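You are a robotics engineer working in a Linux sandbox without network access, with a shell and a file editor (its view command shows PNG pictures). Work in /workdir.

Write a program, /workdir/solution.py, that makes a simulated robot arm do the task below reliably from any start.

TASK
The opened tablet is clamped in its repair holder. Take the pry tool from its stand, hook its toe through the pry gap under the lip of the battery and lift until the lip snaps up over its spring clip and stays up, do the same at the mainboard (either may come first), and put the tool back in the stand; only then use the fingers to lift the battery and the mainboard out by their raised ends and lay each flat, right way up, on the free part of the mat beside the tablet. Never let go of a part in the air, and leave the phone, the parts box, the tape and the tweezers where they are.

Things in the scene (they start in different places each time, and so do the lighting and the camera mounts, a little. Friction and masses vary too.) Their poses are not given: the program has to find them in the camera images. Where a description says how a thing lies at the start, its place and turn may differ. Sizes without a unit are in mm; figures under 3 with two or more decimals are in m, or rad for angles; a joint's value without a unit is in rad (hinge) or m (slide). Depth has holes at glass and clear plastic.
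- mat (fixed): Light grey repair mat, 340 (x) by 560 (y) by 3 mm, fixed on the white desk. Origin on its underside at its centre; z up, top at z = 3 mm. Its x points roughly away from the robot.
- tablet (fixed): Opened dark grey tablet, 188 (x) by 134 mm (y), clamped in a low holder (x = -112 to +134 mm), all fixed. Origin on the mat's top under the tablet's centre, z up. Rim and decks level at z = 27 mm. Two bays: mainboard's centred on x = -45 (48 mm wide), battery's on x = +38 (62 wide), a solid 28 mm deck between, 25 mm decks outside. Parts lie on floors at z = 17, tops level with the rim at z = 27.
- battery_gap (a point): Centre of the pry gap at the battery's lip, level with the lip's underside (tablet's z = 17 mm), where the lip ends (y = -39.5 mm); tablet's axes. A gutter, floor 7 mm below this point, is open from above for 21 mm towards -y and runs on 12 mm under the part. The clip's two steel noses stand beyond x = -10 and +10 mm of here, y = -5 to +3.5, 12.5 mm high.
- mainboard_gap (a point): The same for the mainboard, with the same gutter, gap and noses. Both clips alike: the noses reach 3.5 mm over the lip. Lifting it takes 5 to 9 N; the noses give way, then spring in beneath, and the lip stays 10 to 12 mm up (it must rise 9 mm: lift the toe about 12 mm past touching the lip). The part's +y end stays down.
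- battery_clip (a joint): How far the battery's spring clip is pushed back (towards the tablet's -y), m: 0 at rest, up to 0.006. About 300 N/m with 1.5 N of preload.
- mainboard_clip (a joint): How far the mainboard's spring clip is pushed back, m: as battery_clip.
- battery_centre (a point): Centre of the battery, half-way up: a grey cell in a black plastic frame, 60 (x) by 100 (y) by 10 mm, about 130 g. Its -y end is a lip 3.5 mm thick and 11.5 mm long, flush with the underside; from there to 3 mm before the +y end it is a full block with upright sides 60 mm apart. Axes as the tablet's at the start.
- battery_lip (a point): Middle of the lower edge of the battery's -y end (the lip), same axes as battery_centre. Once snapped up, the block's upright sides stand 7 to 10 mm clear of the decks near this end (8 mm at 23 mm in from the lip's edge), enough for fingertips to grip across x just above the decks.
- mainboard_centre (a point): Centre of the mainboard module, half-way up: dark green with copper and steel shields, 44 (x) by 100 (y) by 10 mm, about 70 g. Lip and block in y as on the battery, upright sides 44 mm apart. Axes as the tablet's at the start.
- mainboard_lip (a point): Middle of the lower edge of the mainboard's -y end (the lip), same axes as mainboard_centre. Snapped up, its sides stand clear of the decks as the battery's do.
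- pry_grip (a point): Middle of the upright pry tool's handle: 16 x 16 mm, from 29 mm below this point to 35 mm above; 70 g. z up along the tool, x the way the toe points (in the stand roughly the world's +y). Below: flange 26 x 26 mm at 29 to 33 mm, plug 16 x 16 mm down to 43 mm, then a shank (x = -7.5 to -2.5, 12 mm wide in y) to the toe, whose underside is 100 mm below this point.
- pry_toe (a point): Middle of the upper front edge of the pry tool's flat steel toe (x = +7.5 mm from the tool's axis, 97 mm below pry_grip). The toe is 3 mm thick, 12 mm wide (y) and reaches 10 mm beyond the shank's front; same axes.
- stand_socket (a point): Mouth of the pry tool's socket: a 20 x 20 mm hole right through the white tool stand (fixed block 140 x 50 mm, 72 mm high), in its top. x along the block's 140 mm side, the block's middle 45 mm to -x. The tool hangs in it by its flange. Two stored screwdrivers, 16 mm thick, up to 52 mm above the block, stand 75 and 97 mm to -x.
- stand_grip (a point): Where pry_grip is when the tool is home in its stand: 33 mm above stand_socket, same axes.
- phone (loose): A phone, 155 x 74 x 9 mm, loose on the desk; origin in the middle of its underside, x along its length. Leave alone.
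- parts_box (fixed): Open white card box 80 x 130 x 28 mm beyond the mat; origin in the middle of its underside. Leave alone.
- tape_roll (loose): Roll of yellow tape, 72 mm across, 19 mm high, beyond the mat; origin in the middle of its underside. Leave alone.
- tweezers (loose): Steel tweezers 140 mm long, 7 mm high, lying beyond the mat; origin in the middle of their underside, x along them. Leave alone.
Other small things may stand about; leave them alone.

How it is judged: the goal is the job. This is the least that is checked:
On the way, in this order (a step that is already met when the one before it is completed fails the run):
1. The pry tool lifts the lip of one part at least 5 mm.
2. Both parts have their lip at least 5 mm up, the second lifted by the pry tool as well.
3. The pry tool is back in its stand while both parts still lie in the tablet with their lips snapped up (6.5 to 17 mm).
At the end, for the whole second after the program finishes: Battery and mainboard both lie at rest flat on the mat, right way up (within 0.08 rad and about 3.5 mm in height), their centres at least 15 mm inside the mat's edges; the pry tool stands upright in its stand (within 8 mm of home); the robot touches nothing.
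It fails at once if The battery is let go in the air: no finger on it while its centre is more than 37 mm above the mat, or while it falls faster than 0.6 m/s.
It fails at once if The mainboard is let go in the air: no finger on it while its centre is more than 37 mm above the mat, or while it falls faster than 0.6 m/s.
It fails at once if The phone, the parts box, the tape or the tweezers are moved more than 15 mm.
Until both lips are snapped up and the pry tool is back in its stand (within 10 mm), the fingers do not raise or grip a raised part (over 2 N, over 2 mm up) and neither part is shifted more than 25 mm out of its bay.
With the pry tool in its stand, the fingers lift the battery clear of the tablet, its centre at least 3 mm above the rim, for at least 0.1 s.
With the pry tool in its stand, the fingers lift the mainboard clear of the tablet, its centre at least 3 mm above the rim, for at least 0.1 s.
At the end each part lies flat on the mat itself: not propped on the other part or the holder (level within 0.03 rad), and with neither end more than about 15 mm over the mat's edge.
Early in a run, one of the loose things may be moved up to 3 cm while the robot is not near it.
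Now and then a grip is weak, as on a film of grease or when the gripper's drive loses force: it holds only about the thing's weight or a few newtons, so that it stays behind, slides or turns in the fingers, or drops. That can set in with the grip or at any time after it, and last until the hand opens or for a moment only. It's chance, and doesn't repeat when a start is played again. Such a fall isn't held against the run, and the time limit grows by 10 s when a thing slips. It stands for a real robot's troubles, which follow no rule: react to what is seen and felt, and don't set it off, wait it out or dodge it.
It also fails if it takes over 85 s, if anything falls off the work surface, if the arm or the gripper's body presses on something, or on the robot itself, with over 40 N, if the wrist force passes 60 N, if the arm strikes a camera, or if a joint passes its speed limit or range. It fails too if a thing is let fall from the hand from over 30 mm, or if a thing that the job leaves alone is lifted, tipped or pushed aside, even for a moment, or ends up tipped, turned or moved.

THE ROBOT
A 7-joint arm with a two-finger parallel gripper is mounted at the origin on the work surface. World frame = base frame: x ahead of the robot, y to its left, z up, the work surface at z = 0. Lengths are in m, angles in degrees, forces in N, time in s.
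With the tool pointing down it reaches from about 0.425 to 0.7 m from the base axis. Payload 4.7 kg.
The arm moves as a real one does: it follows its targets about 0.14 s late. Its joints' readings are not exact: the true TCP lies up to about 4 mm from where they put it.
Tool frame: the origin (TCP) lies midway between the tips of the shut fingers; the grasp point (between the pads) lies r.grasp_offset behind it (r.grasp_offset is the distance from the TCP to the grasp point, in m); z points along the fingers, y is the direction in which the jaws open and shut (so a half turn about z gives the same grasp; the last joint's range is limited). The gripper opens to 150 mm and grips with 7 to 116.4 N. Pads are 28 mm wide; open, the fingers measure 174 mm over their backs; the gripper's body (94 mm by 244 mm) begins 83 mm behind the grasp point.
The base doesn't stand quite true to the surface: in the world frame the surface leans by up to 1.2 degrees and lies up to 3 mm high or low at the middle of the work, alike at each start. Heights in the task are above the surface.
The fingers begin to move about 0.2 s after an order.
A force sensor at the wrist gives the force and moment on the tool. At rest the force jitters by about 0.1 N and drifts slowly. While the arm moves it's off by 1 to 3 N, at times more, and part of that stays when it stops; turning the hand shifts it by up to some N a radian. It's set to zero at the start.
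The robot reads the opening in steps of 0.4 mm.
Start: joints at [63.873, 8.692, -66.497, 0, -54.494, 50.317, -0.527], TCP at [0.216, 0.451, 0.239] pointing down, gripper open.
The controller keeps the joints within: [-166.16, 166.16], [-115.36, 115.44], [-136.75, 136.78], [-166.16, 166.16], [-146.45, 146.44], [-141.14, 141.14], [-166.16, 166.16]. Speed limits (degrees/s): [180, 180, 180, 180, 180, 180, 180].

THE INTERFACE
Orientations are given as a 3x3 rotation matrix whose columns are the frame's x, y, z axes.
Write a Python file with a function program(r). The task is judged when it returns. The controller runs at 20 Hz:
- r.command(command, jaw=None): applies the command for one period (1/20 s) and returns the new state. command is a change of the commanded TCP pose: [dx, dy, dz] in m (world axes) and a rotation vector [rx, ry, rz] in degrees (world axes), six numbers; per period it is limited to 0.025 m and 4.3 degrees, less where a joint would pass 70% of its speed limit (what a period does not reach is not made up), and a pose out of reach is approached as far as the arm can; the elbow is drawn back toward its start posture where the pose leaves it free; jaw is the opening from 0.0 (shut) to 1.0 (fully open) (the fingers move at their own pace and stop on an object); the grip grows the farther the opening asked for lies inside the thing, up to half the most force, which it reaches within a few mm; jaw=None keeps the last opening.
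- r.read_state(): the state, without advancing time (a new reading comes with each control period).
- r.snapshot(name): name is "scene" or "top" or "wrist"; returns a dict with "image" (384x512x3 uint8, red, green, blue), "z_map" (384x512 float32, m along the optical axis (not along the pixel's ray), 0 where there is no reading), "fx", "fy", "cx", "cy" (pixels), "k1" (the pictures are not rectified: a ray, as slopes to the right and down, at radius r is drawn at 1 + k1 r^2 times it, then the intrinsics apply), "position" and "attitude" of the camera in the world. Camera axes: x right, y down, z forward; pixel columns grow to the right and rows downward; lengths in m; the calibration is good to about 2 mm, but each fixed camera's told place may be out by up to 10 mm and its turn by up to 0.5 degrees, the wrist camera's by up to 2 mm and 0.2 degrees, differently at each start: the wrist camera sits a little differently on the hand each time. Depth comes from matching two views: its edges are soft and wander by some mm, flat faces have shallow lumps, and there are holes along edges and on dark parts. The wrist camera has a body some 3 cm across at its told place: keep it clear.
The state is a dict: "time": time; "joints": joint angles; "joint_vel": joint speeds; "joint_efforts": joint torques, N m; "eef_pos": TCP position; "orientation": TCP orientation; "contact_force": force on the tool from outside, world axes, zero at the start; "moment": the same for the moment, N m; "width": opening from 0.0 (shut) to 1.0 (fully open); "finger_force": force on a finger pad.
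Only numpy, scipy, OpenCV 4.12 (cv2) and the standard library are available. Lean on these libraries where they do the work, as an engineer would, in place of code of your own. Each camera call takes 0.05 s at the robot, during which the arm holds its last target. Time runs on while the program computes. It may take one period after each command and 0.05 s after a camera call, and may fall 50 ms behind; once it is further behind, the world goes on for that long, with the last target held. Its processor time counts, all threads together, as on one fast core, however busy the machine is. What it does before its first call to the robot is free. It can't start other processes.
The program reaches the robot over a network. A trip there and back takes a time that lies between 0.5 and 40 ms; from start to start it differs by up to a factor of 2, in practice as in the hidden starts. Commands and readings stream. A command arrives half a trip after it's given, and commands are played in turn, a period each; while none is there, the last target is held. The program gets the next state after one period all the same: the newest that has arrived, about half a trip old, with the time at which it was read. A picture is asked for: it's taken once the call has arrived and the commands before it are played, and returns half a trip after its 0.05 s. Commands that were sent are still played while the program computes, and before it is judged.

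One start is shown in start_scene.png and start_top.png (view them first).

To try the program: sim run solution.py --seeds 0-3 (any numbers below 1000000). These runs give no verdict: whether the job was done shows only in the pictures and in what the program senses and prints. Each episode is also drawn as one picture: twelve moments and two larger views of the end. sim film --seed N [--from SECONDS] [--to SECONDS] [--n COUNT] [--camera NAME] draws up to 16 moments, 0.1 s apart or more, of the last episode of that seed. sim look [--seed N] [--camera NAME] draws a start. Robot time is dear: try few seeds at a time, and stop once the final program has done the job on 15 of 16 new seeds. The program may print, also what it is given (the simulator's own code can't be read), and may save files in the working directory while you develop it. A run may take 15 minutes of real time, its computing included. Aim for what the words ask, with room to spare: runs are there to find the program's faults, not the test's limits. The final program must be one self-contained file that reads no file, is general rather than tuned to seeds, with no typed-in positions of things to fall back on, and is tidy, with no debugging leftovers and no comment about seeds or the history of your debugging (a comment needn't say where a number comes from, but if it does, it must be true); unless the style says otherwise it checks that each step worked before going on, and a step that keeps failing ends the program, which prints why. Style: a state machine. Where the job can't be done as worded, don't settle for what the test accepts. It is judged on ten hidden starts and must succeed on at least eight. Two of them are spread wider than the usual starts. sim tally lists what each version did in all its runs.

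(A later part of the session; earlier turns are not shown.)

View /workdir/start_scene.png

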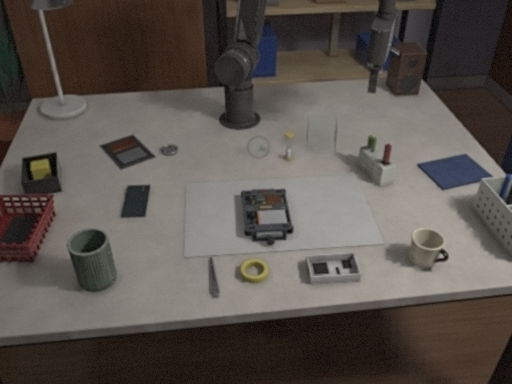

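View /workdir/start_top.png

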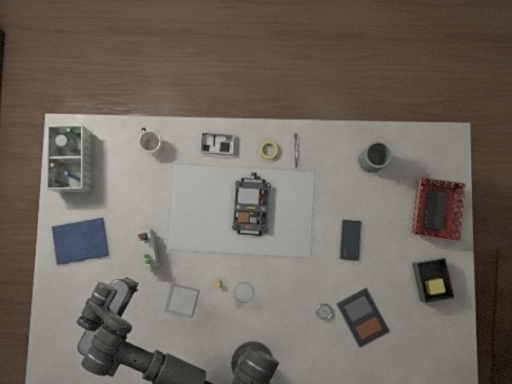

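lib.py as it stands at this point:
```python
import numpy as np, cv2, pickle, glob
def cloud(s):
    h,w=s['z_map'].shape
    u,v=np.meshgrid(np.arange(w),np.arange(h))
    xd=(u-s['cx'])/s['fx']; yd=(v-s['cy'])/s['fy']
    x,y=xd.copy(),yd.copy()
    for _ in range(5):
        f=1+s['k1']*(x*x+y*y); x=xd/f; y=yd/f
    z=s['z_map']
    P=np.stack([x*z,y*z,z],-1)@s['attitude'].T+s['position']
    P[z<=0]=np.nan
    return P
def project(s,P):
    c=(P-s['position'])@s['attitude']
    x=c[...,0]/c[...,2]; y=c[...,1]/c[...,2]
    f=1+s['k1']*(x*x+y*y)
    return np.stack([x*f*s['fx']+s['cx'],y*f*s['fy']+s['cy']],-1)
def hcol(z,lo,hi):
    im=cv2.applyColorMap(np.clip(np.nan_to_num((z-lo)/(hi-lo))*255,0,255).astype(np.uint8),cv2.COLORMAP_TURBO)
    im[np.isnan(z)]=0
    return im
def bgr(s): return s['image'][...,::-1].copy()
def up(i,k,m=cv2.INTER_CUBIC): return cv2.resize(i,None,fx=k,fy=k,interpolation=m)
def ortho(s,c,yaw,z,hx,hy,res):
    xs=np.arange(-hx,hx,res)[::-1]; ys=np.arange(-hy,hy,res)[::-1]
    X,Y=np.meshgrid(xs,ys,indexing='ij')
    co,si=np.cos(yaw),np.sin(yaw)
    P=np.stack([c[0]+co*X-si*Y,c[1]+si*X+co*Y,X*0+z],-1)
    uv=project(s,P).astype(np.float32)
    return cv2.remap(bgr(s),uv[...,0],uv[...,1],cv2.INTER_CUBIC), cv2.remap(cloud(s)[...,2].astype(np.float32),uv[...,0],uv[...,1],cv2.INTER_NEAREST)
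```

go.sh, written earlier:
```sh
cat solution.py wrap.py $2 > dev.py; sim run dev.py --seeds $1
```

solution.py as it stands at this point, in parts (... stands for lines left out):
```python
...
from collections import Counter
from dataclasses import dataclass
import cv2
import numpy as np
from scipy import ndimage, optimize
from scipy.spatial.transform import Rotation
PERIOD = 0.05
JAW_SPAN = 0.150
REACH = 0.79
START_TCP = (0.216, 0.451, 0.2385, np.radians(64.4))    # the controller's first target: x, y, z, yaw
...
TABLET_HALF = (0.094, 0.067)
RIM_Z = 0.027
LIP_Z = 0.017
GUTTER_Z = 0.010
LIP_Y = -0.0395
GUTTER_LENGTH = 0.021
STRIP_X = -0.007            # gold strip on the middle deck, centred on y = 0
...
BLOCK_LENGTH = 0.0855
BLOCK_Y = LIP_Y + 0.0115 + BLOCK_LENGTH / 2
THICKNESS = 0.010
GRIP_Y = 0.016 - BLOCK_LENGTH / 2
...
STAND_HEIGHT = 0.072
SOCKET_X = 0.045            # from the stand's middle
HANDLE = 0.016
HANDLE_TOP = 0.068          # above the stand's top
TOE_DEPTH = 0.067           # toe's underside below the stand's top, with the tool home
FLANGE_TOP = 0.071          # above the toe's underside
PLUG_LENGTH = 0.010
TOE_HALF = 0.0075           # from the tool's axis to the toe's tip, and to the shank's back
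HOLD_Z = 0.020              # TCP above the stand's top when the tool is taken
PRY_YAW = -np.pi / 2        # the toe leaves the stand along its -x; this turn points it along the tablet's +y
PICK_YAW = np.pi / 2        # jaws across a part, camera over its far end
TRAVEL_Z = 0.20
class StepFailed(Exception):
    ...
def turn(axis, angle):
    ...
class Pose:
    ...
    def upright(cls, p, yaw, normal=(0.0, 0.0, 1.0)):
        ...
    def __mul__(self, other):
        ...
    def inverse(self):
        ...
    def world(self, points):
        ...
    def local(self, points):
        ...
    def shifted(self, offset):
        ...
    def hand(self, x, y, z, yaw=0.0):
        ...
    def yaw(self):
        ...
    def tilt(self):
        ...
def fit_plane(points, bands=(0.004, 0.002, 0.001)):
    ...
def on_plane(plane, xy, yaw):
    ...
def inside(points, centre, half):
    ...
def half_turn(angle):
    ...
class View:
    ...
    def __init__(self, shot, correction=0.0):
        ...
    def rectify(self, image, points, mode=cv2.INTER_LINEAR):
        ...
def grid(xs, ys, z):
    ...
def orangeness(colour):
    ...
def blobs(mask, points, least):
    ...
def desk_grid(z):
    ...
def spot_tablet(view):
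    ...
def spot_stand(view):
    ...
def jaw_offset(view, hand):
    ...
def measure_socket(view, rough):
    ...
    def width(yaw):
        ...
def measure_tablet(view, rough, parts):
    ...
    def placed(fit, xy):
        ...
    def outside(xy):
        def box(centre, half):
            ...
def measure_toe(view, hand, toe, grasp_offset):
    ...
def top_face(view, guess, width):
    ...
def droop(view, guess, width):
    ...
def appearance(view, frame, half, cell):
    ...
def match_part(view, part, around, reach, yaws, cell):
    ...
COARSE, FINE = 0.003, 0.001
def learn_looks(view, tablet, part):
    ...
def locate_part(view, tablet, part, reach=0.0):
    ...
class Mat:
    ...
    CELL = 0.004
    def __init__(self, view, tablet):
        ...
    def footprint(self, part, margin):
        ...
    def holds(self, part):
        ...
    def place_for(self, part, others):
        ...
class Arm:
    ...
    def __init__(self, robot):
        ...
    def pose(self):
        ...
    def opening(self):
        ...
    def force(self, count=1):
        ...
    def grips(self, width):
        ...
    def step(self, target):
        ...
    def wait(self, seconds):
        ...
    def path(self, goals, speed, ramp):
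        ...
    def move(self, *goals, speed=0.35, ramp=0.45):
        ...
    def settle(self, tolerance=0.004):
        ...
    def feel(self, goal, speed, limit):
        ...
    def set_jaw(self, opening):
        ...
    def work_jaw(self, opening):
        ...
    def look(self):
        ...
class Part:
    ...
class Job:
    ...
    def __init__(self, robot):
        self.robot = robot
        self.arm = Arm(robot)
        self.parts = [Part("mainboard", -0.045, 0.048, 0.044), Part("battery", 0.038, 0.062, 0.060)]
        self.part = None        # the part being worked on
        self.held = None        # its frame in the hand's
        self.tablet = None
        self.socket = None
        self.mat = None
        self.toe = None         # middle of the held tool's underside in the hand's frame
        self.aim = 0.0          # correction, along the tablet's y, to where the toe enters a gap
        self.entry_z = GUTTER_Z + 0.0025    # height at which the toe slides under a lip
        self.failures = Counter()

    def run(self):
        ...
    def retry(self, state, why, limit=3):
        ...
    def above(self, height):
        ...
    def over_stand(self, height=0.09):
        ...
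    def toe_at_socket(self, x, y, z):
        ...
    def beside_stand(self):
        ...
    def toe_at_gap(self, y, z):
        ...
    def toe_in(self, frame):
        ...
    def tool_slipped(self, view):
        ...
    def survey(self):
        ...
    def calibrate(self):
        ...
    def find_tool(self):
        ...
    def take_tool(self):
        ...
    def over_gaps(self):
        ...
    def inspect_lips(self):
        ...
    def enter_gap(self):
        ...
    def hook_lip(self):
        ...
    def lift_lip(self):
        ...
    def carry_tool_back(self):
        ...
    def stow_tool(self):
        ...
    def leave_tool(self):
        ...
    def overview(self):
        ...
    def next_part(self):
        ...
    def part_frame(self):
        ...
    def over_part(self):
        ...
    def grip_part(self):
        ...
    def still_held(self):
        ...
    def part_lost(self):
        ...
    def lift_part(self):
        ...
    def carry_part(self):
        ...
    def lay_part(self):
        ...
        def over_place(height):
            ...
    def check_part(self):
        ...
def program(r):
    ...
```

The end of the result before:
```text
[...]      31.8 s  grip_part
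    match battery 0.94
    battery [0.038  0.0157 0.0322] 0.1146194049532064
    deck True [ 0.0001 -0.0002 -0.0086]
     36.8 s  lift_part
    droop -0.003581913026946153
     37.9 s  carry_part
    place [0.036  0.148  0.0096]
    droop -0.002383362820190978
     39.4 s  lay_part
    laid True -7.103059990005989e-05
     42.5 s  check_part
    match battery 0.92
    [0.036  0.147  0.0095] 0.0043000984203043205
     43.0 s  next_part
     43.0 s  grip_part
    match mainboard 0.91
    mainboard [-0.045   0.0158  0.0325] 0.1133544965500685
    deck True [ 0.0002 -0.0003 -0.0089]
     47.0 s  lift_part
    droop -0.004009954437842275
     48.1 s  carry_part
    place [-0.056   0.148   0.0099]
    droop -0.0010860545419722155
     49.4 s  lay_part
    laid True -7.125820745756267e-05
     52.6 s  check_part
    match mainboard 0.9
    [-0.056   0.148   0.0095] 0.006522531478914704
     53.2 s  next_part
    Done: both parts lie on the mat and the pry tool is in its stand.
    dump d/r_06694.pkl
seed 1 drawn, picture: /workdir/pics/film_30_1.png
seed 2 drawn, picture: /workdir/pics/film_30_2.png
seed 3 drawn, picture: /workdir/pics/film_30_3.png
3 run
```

```bash
cd /workdir; sed -i 's/GUTTER_Z + 0.0025 /GUTTER_Z + 0.0028 /' solution.py; sh go.sh 4-11 > out.txt; grep -E "^seed .*ran|peaks|^ {13}[a-z]|Stopped|Done|dump|resync|Error|fail" out.txt; grep -E "hook |floor|toe \[" out.txt | cut -c1-90 | paste - - | head -40; grep match out.txt | awk '{print $3}' | sort | head -5
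```

```text
seed 4: ran (56.71 s, 0.5 s of it while the program computed)
  peaks (forces smoothed over 0.04 s; joint_speed as a share of its limit): {'wrist_N': 15.82, 'joint_speed': 0.58}
    Done: both parts lie on the mat and the pry tool is in its stand.
    dump d/r_28591.pkl
seed 5: ran (57.46 s, 0.26 s of it while the program computed)
  peaks (forces smoothed over 0.04 s; joint_speed as a share of its limit): {'wrist_N': 16.68, 'joint_speed': 0.64}
    Done: both parts lie on the mat and the pry tool is in its stand.
    dump d/r_15604.pkl
seed 6: ran (55.42 s, 0.45 s of it while the program computed)
  peaks (forces smoothed over 0.04 s; joint_speed as a share of its limit): {'wrist_N': 11.87, 'joint_speed': 0.42}
    Done: both parts lie on the mat and the pry tool is in its stand.
    dump d/r_64258.pkl
seed 7: ran (61.38 s, 0.39 s of it while the program computed)
  peaks (forces smoothed over 0.04 s; joint_speed as a share of its limit): {'wrist_N': 16.94, 'joint_speed': 0.6}
    resync [-0.0001 -0.0013  0.0001]
    resync [ 0.0001  0.0013 -0.    ]
    Done: both parts lie on the mat and the pry tool is in its stand.
    dump d/r_63677.pkl
seed 8: ran (55.64 s, 0.57 s of it while the program computed)
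  peaks (forces smoothed over 0.04 s; joint_speed as a share of its limit): {'wrist_N': 11.79, 'joint_speed': 0.44}
    Done: both parts lie on the mat and the pry tool is in its stand.
    dump d/r_99573.pkl
seed 9: ran (61.09 s, 0.52 s of it while the program computed)
  peaks (forces smoothed over 0.04 s; joint_speed as a share of its limit): {'wrist_N': 13.42, 'joint_speed': 0.58}
    resync [ 0.0004 -0.      0.0002]
    Done: both parts lie on the mat and the pry tool is in its stand.
    dump d/r_76837.pkl
seed 10: ran (59.03 s, 0.62 s of it while the program computed)
  peaks (forces smoothed over 0.04 s; joint_speed as a share of its limit): {'wrist_N': 12.95, 'joint_speed': 0.57}
    Done: both parts lie on the mat and the pry tool is in its stand.
    dump d/r_17372.pkl
seed 11: ran (57.65 s, 0.53 s of it while the program computed)
  peaks (forces smoothed over 0.04 s; joint_speed as a share of its limit): {'wrist_N': 13.88, 'joint_speed': 0.45}
    Done: both parts lie on the mat and the pry tool is in its stand.
    dump d/r_33339.pkl
    toe [0.0006 0.     0.0869] 0.0009 0.0879 50 81	    toe [0.0006 0.     0.0869] 0.0007 0.0868 45 70
    floor False [-0.045  -0.0497  0.0132]	    hook False [-0.0447 -0.04    0.0125] -0.25111397372960287
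    floor False [ 0.0379 -0.0504  0.0132]	    hook False [ 0.0384 -0.0402  0.0127] 0.13950604454364957
    toe [0.0006 0.     0.0869] 0.0006 0.0865 46 51	    toe [0.0006 0.     0.0869] 0.0003 0.0867 55 73
    toe [-0.0001 -0.      0.0869] 0.0008 0.088 46 87	    toe [-0.0001 -0.      0.0869] 0.0006 0.0863 42 104
    floor False [-0.0451 -0.0501  0.0135]	    hook False [-0.0452 -0.0399  0.0113] 0.39973292044449393
    floor False [ 0.0379 -0.0501  0.0132]	    hook False [ 0.0383 -0.0399  0.0115] 0.08792211164462826
    toe [-0.0001 -0.      0.0869] 0.0007 0.0875 42 83	    toe [-0.0001 -0.      0.0869] 0.0009 0.0866 42 94
    toe [0.0003 0.     0.0866] -0.0013 0.0869 62 99	    toe [0.0003 0.     0.0866] -0.0017 0.0864 56 119
    floor False [-0.0451 -0.0498  0.0134]	    hook False [-0.0445 -0.0401  0.0122] 0.13034207801221065
    floor False [ 0.0378 -0.0504  0.0134]	    hook False [ 0.0384 -0.0397  0.012 ] -0.021320451899989212
    toe [0.0003 0.     0.0866] -0.0008 0.0863 62 122	    toe [0.0003 0.     0.0866] -0.0002 0.087 55 91
    toe [ 0.0008 -0.      0.0864] 0.0006 0.0866 46 74	    toe [ 0.0008 -0.      0.0864] -0.0124 0.0873 33 49
    toe [ 0.0008 -0.      0.0864] -0.0 0.0865 49 49	    floor False [-0.0451 -0.0502  0.0131]
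    hook False [-0.0462 -0.0399  0.0112] 0.24287691191717076	    floor False [ 0.0379 -0.0502  0.0135]
    hook False [ 0.0363 -0.0419  0.0108] 4.890211262734923	    toe [ 0.0008 -0.      0.0864] -0.0013 0.0862 49 53
    toe [ 0.0008 -0.      0.0864] 0.0001 0.0868 44 39	    toe [-0.     -0.      0.0872] -0.0015 0.0866 67 40
    toe [-0.     -0.      0.0872] -0.0018 0.0873 63 62	    floor False [-0.0451 -0.0499  0.0135]
    hook False [-0.0455 -0.0399  0.012 ] -0.08336386791809236	    floor False [ 0.038  -0.0503  0.0132]
    hook False [ 0.037  -0.0399  0.0118] 0.2614814895781452	    toe [-0.     -0.      0.0872] -0.002 0.0875 65 46
    toe [-0.     -0.      0.0872] -0.0012 0.0864 56 55	    toe [-0.0002 -0.      0.0867] 0.0003 0.087 43 123
    toe [-0.0002 -0.      0.0867] 0.0009 0.0881 44 98	    floor False [-0.0452 -0.0499  0.0133]
    hook False [-0.0458 -0.0394  0.0118] 0.5224122438903349	    floor False [ 0.0374 -0.0503  0.0131]
    hook False [ 0.037  -0.0461  0.0106] 6.465849829341858	    toe [-0.0002 -0.      0.0867] 0.0005 0.0874 56 104
    toe [-0.0002 -0.      0.0867] 0.0005 0.0875 72 92	    toe [-0.     -0.      0.0865] 0.0027 0.0876 63 35
    toe [-0.     -0.      0.0865] -0.0009 0.0866 53 42	    floor False [-0.045  -0.0501  0.0132]
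    hook False [-0.045  -0.0399  0.0127] -0.14451918896605354	    floor False [ 0.0379 -0.0503  0.0132]
    hook False [ 0.0382 -0.0402  0.0127] -0.09220258091340927	    toe [-0.     -0.      0.0865] -0.001 0.0873 67 26
    toe [-0.     -0.      0.0865] 0.0002 0.0871 58 29	    toe [-0.0001  0.      0.0867] -0.0017 0.0868 65 67
    toe [-0.0001  0.      0.0867] -0.003 0.0873 72 70	    floor False [-0.0451 -0.0498  0.0133]
    hook False [-0.046  -0.0402  0.0111] -0.5812246937252783	    floor False [ 0.0379 -0.05    0.0132]
    hook False [ 0.0368 -0.0401  0.0107] 0.26396496602182706	    toe [-0.0001  0.      0.0867] -0.0021 0.0871 89 77
    toe [-0.0001  0.      0.0867] -0.001 0.0874 100 79	
0.87
0.89
0.89
0.89
0.9
```

```bash
cd /workdir; python3 - <<'E'
from lib import *
np.set_printoptions(precision=2,suppress=True,linewidth=200)
for f in sorted(glob.glob('d/r_*')):
    o=pickle.load(open(f,'rb')); L=o['log']
    t=np.array([l[2]['time'] for l in L]); ff=np.array([l[2]['finger_force'] for l in L]); j=np.array([l[1] if l[1] is not None else 1 for l in L])
    sh=np.convolve(j==0,np.ones(12))[:len(j)]>=12
    V=np.abs([l[2]['joint_vel'] for l in L]); i=V.max(1).argmax(); Q=np.array([l[2]['joints'] for l in L])
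    low=sh&(ff<45)
    print(f,'ffmin',ff[sh].min().round() if sh.any() else '',low.sum(),t[low][[0,-1]] if low.any() else '','vmax',V.max().round(),'joint',V[i].argmax()+1,'t',t[i].round(1),'j3',Q[:,2].min().round(),Q[:,2].max().round(),'j7',Q[:,6].min().round(),Q[:,6].max().round())
E
awk '/^seed 7: ran/,/^seed 8: ran/' out.txt | grep -B2 -A2 resync;  awk '/^seed 9: ran/,/^seed 10: ran/' out.txt | sed -n 10,40p
```

```text
d/r_06694.pkl ffmin 58.0 0  vmax 78.0 joint 7 t 33.0 j3 -79.0 -48.0 j7 -96.0 98.0
d/r_08045.pkl ffmin 58.0 0  vmax 102.0 joint 7 t 9.0 j3 -96.0 -28.0 j7 -78.0 119.0
d/r_12532.pkl ffmin 58.0 0  vmax 108.0 joint 7 t 25.2 j3 -100.0 -37.0 j7 -87.0 115.0
d/r_15604.pkl ffmin 58.0 0  vmax 115.0 joint 7 t 10.1 j3 -95.0 -26.0 j7 -116.0 98.0
d/r_17372.pkl ffmin 58.0 0  vmax 102.0 joint 7 t 25.6 j3 -94.0 -34.0 j7 -92.0 104.0
d/r_28591.pkl ffmin 58.0 0  vmax 104.0 joint 7 t 9.4 j3 -101.0 -42.0 j7 -93.0 106.0
d/r_30186.pkl ffmin 58.0 0  vmax 76.0 joint 7 t 37.3 j3 -69.0 -37.0 j7 -116.0 90.0
d/r_33339.pkl ffmin 58.0 0  vmax 81.0 joint 7 t 35.1 j3 -85.0 -37.0 j7 -97.0 115.0
d/r_63677.pkl ffmin 58.0 0  vmax 108.0 joint 7 t 28.8 j3 -95.0 -32.0 j7 -78.0 119.0
d/r_64258.pkl ffmin 58.0 0  vmax 76.0 joint 7 t 33.5 j3 -84.0 -27.0 j7 -122.0 86.0
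d/r_76837.pkl ffmin 58.0 0  vmax 105.0 joint 7 t 9.0 j3 -88.0 -44.0 j7 -88.0 122.0
d/r_99573.pkl ffmin 58.0 0  vmax 80.0 joint 7 t 34.0 j3 -92.0 -36.0 j7 -107.0 108.0
    [ 0.6078 -0.3199  0.072 ] [ 0.6098 -0.3205  0.0707] 0.264583471780906 [ 0.0166 -0.0044  0.9999]
      3.9 s  take_tool
    resync [-0.0001 -0.0013  0.0001]
    resync [ 0.0001  0.0013 -0.    ]
    toe [ 0.0008 -0.      0.0864] 0.0006 0.0866 46 74
     12.5 s  inspect_lips
     10.1 s  inspect_lips
    [0.616  0.1161 0.003 ] [0.6113 0.1205 0.0021] -0.23135398813659253 [ 0.0217 -0.0047  0.9998]
    mainboard lip 0.0004613031755079308
    battery lip 0.0002842021237821797
    toe [-0.0002 -0.      0.0867] 0.0009 0.0881 44 98
     10.8 s  enter_gap
    floor False [-0.0452 -0.0499  0.0133]
     13.8 s  hook_lip
    hook False [-0.0458 -0.0394  0.0118] 0.5224122438903349
     14.6 s  lift_lip
    lift False [-0.0447 -0.0395  0.0263] 4.19145293117416
    out [-0.0443 -0.0494  0.0279]
     17.0 s  enter_gap
    resync [ 0.0004 -0.      0.0002]
    floor False [ 0.0374 -0.0503  0.0131]
     20.9 s  hook_lip
    hook False [ 0.037  -0.0461  0.0106] 6.465849829341858
     22.5 s  lift_lip
    lift False [ 0.0371 -0.0463  0.0276] 2.1019261581659103
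    out [ 0.0382 -0.0492  0.0295]
     25.9 s  inspect_lips
    mainboard lip 0.01104261010466583
    battery lip 0.011043149594694896
    toe [-0.0002 -0.      0.0867] 0.0005 0.0874 56 104
     26.2 s  carry_tool_back
    toe [-0.0002 -0.      0.0867] 0.0005 0.0875 72 92
     28.8 s  stow_tool
    stow [-0.0004  0.0001 -0.067 ]
     33.4 s  leave_tool
     35.1 s  find_tool
    [ 0.5705 -0.2999  0.0718] [ 0.5692 -0.2986  0.0719] 0.19499543943021588 [ 0.0127 -0.0061  0.9999]
```

```bash
cd /workdir; python3 - <<'E'
from lib import *
from solution import *
np.set_printoptions(precision=1,suppress=True,linewidth=220,floatmode='fixed',sign=' ')
for f in sorted(glob.glob('d/r_*')):
    o=pickle.load(open(f,'rb')); S=[s for s in o['shots'] if s['name']=='wrist']
    h=Pose(S[0]['s']['eef_pos'],S[0]['s']['orientation']); off=jaw_offset(View(S[0]),h); R=[]
    for s in S:
        if abs(s['s']['width']*150-16)>2: continue
        h=Pose(s['s']['eef_pos'],s['s']['orientation']); v=View(s,-off*h.R[:,1]); P=h.local(v.points); eye=h.local(v.camera.p); x,y,z=np.moveaxis(P,-1,0)
        fl=z[(y>.0085)&(y<.013)&(x>-.025)&(x<.005)&(z>.002)&(z<.06)]; L=.087
        m=ndimage.binary_opening((abs(y)<.007)&(abs(x)<.05)&(z>L-.055)&(z<L-.012),np.ones((2,2)))
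        a=(np.median(x[m])+.0075)*(L+.0115)/(np.median(z[m])+.0115)
        # row-wise middle
        rows=[(np.median(x[r][m[r]]),np.median(z[r][m[r]])) for r in np.flatnonzero(m.sum(1)>=2)]; rows=np.array(rows)
        b=np.median((rows[:,0]+.0075)*(L+.0115)/(rows[:,1]+.0115))
        R.append([np.percentile(fl,30)+.071,np.median(fl)+.071,a,b,m.sum()/1000])
    print(f[4:9],*(np.array(R).T*1000))
E
```

```text
06694 [ 85.8  85.2  86.5  81.8] [ 87.0  87.2  88.5  84.7] [-0.0  0.9  1.2  1.3] [-0.2  0.8  1.3  1.2] [ 72.0  75.0  65.0  67.0]
08045 [ 86.1  86.0  84.6  86.0] [ 86.8  86.9  86.5  87.1] [ 1.5  0.6  1.6  2.4] [ 1.2  0.7  1.4  2.6] [ 74.0  63.0  70.0  71.0]
12532 [ 86.3  85.8  86.4  86.8] [ 87.4  86.8  87.7  87.5] [ 3.3  0.6  1.3  2.5] [ 3.3  0.9  2.3  2.6] [ 26.0  18.0  20.0  24.0]
15604 [ 83.8  83.4  83.8  83.3] [ 88.0  86.3  87.5  86.6] [ 1.2  1.6  0.5  1.2] [ 1.4  1.8  0.4  1.0] [ 68.0  80.0  63.0  68.0]
17372 [ 86.5  85.5  86.3  85.6] [ 87.6  86.6  87.3  87.1] [ 3.7  0.9  0.9  0.6] [ 3.4  2.2  1.7 -0.1] [ 21.0  24.0  16.0  17.0]
28591 [ 84.3  84.1  82.7  83.8] [ 87.9  86.8  86.5  86.7] [ 3.1  2.6  2.7  3.7] [ 3.2  2.4  2.5  4.1] [ 54.0  49.0  38.0  50.0]
30186 [ 86.6  86.8  86.7  87.0  86.8] [ 88.0  87.7  87.8  87.8  87.8] [ 1.1  1.7  0.9  1.3  2.3] [ 1.1  1.8  0.9  1.2  2.3] [ 76.0  69.0  73.0  67.0  74.0]
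33339 [ 86.4  86.2  86.2  86.4] [ 86.8  87.3  87.1  87.4] [-1.6 -2.1 -2.3 -0.9] [-1.6 -2.0 -2.1 -0.7] [ 43.0  49.0  56.0  55.0]
63677 [ 85.6  86.0  85.4  85.1  85.2] [ 86.6  87.3  86.5  86.2  86.8] [ 2.2  1.8  0.8 -0.0  3.4] [ 2.0  2.0  2.2 -0.8  2.3] [ 47.0  33.0  34.0  37.0  26.0]
64258 [ 85.7  84.1  83.8  85.4] [ 86.9  86.4  86.3  87.0] [-1.1 -1.1 -0.6 -0.1] [-1.1 -1.0 -0.8 -0.4] [ 81.0  92.0  96.0  77.0]
76837 [ 83.8  85.9  85.5  85.8] [ 87.0  88.1  87.4  87.5] [ 1.2  1.7  0.9  1.7] [ 1.0  1.6  1.0  1.7] [ 89.0  81.0  81.0  75.0]
99573 [ 85.7  86.5  86.3  85.5] [ 86.6  87.3  87.5  86.4] [-0.9 -0.7 -0.6 -1.0] [-1.2 -0.6 -0.3 -0.4] [ 24.0  40.0  34.0  38.0]
```

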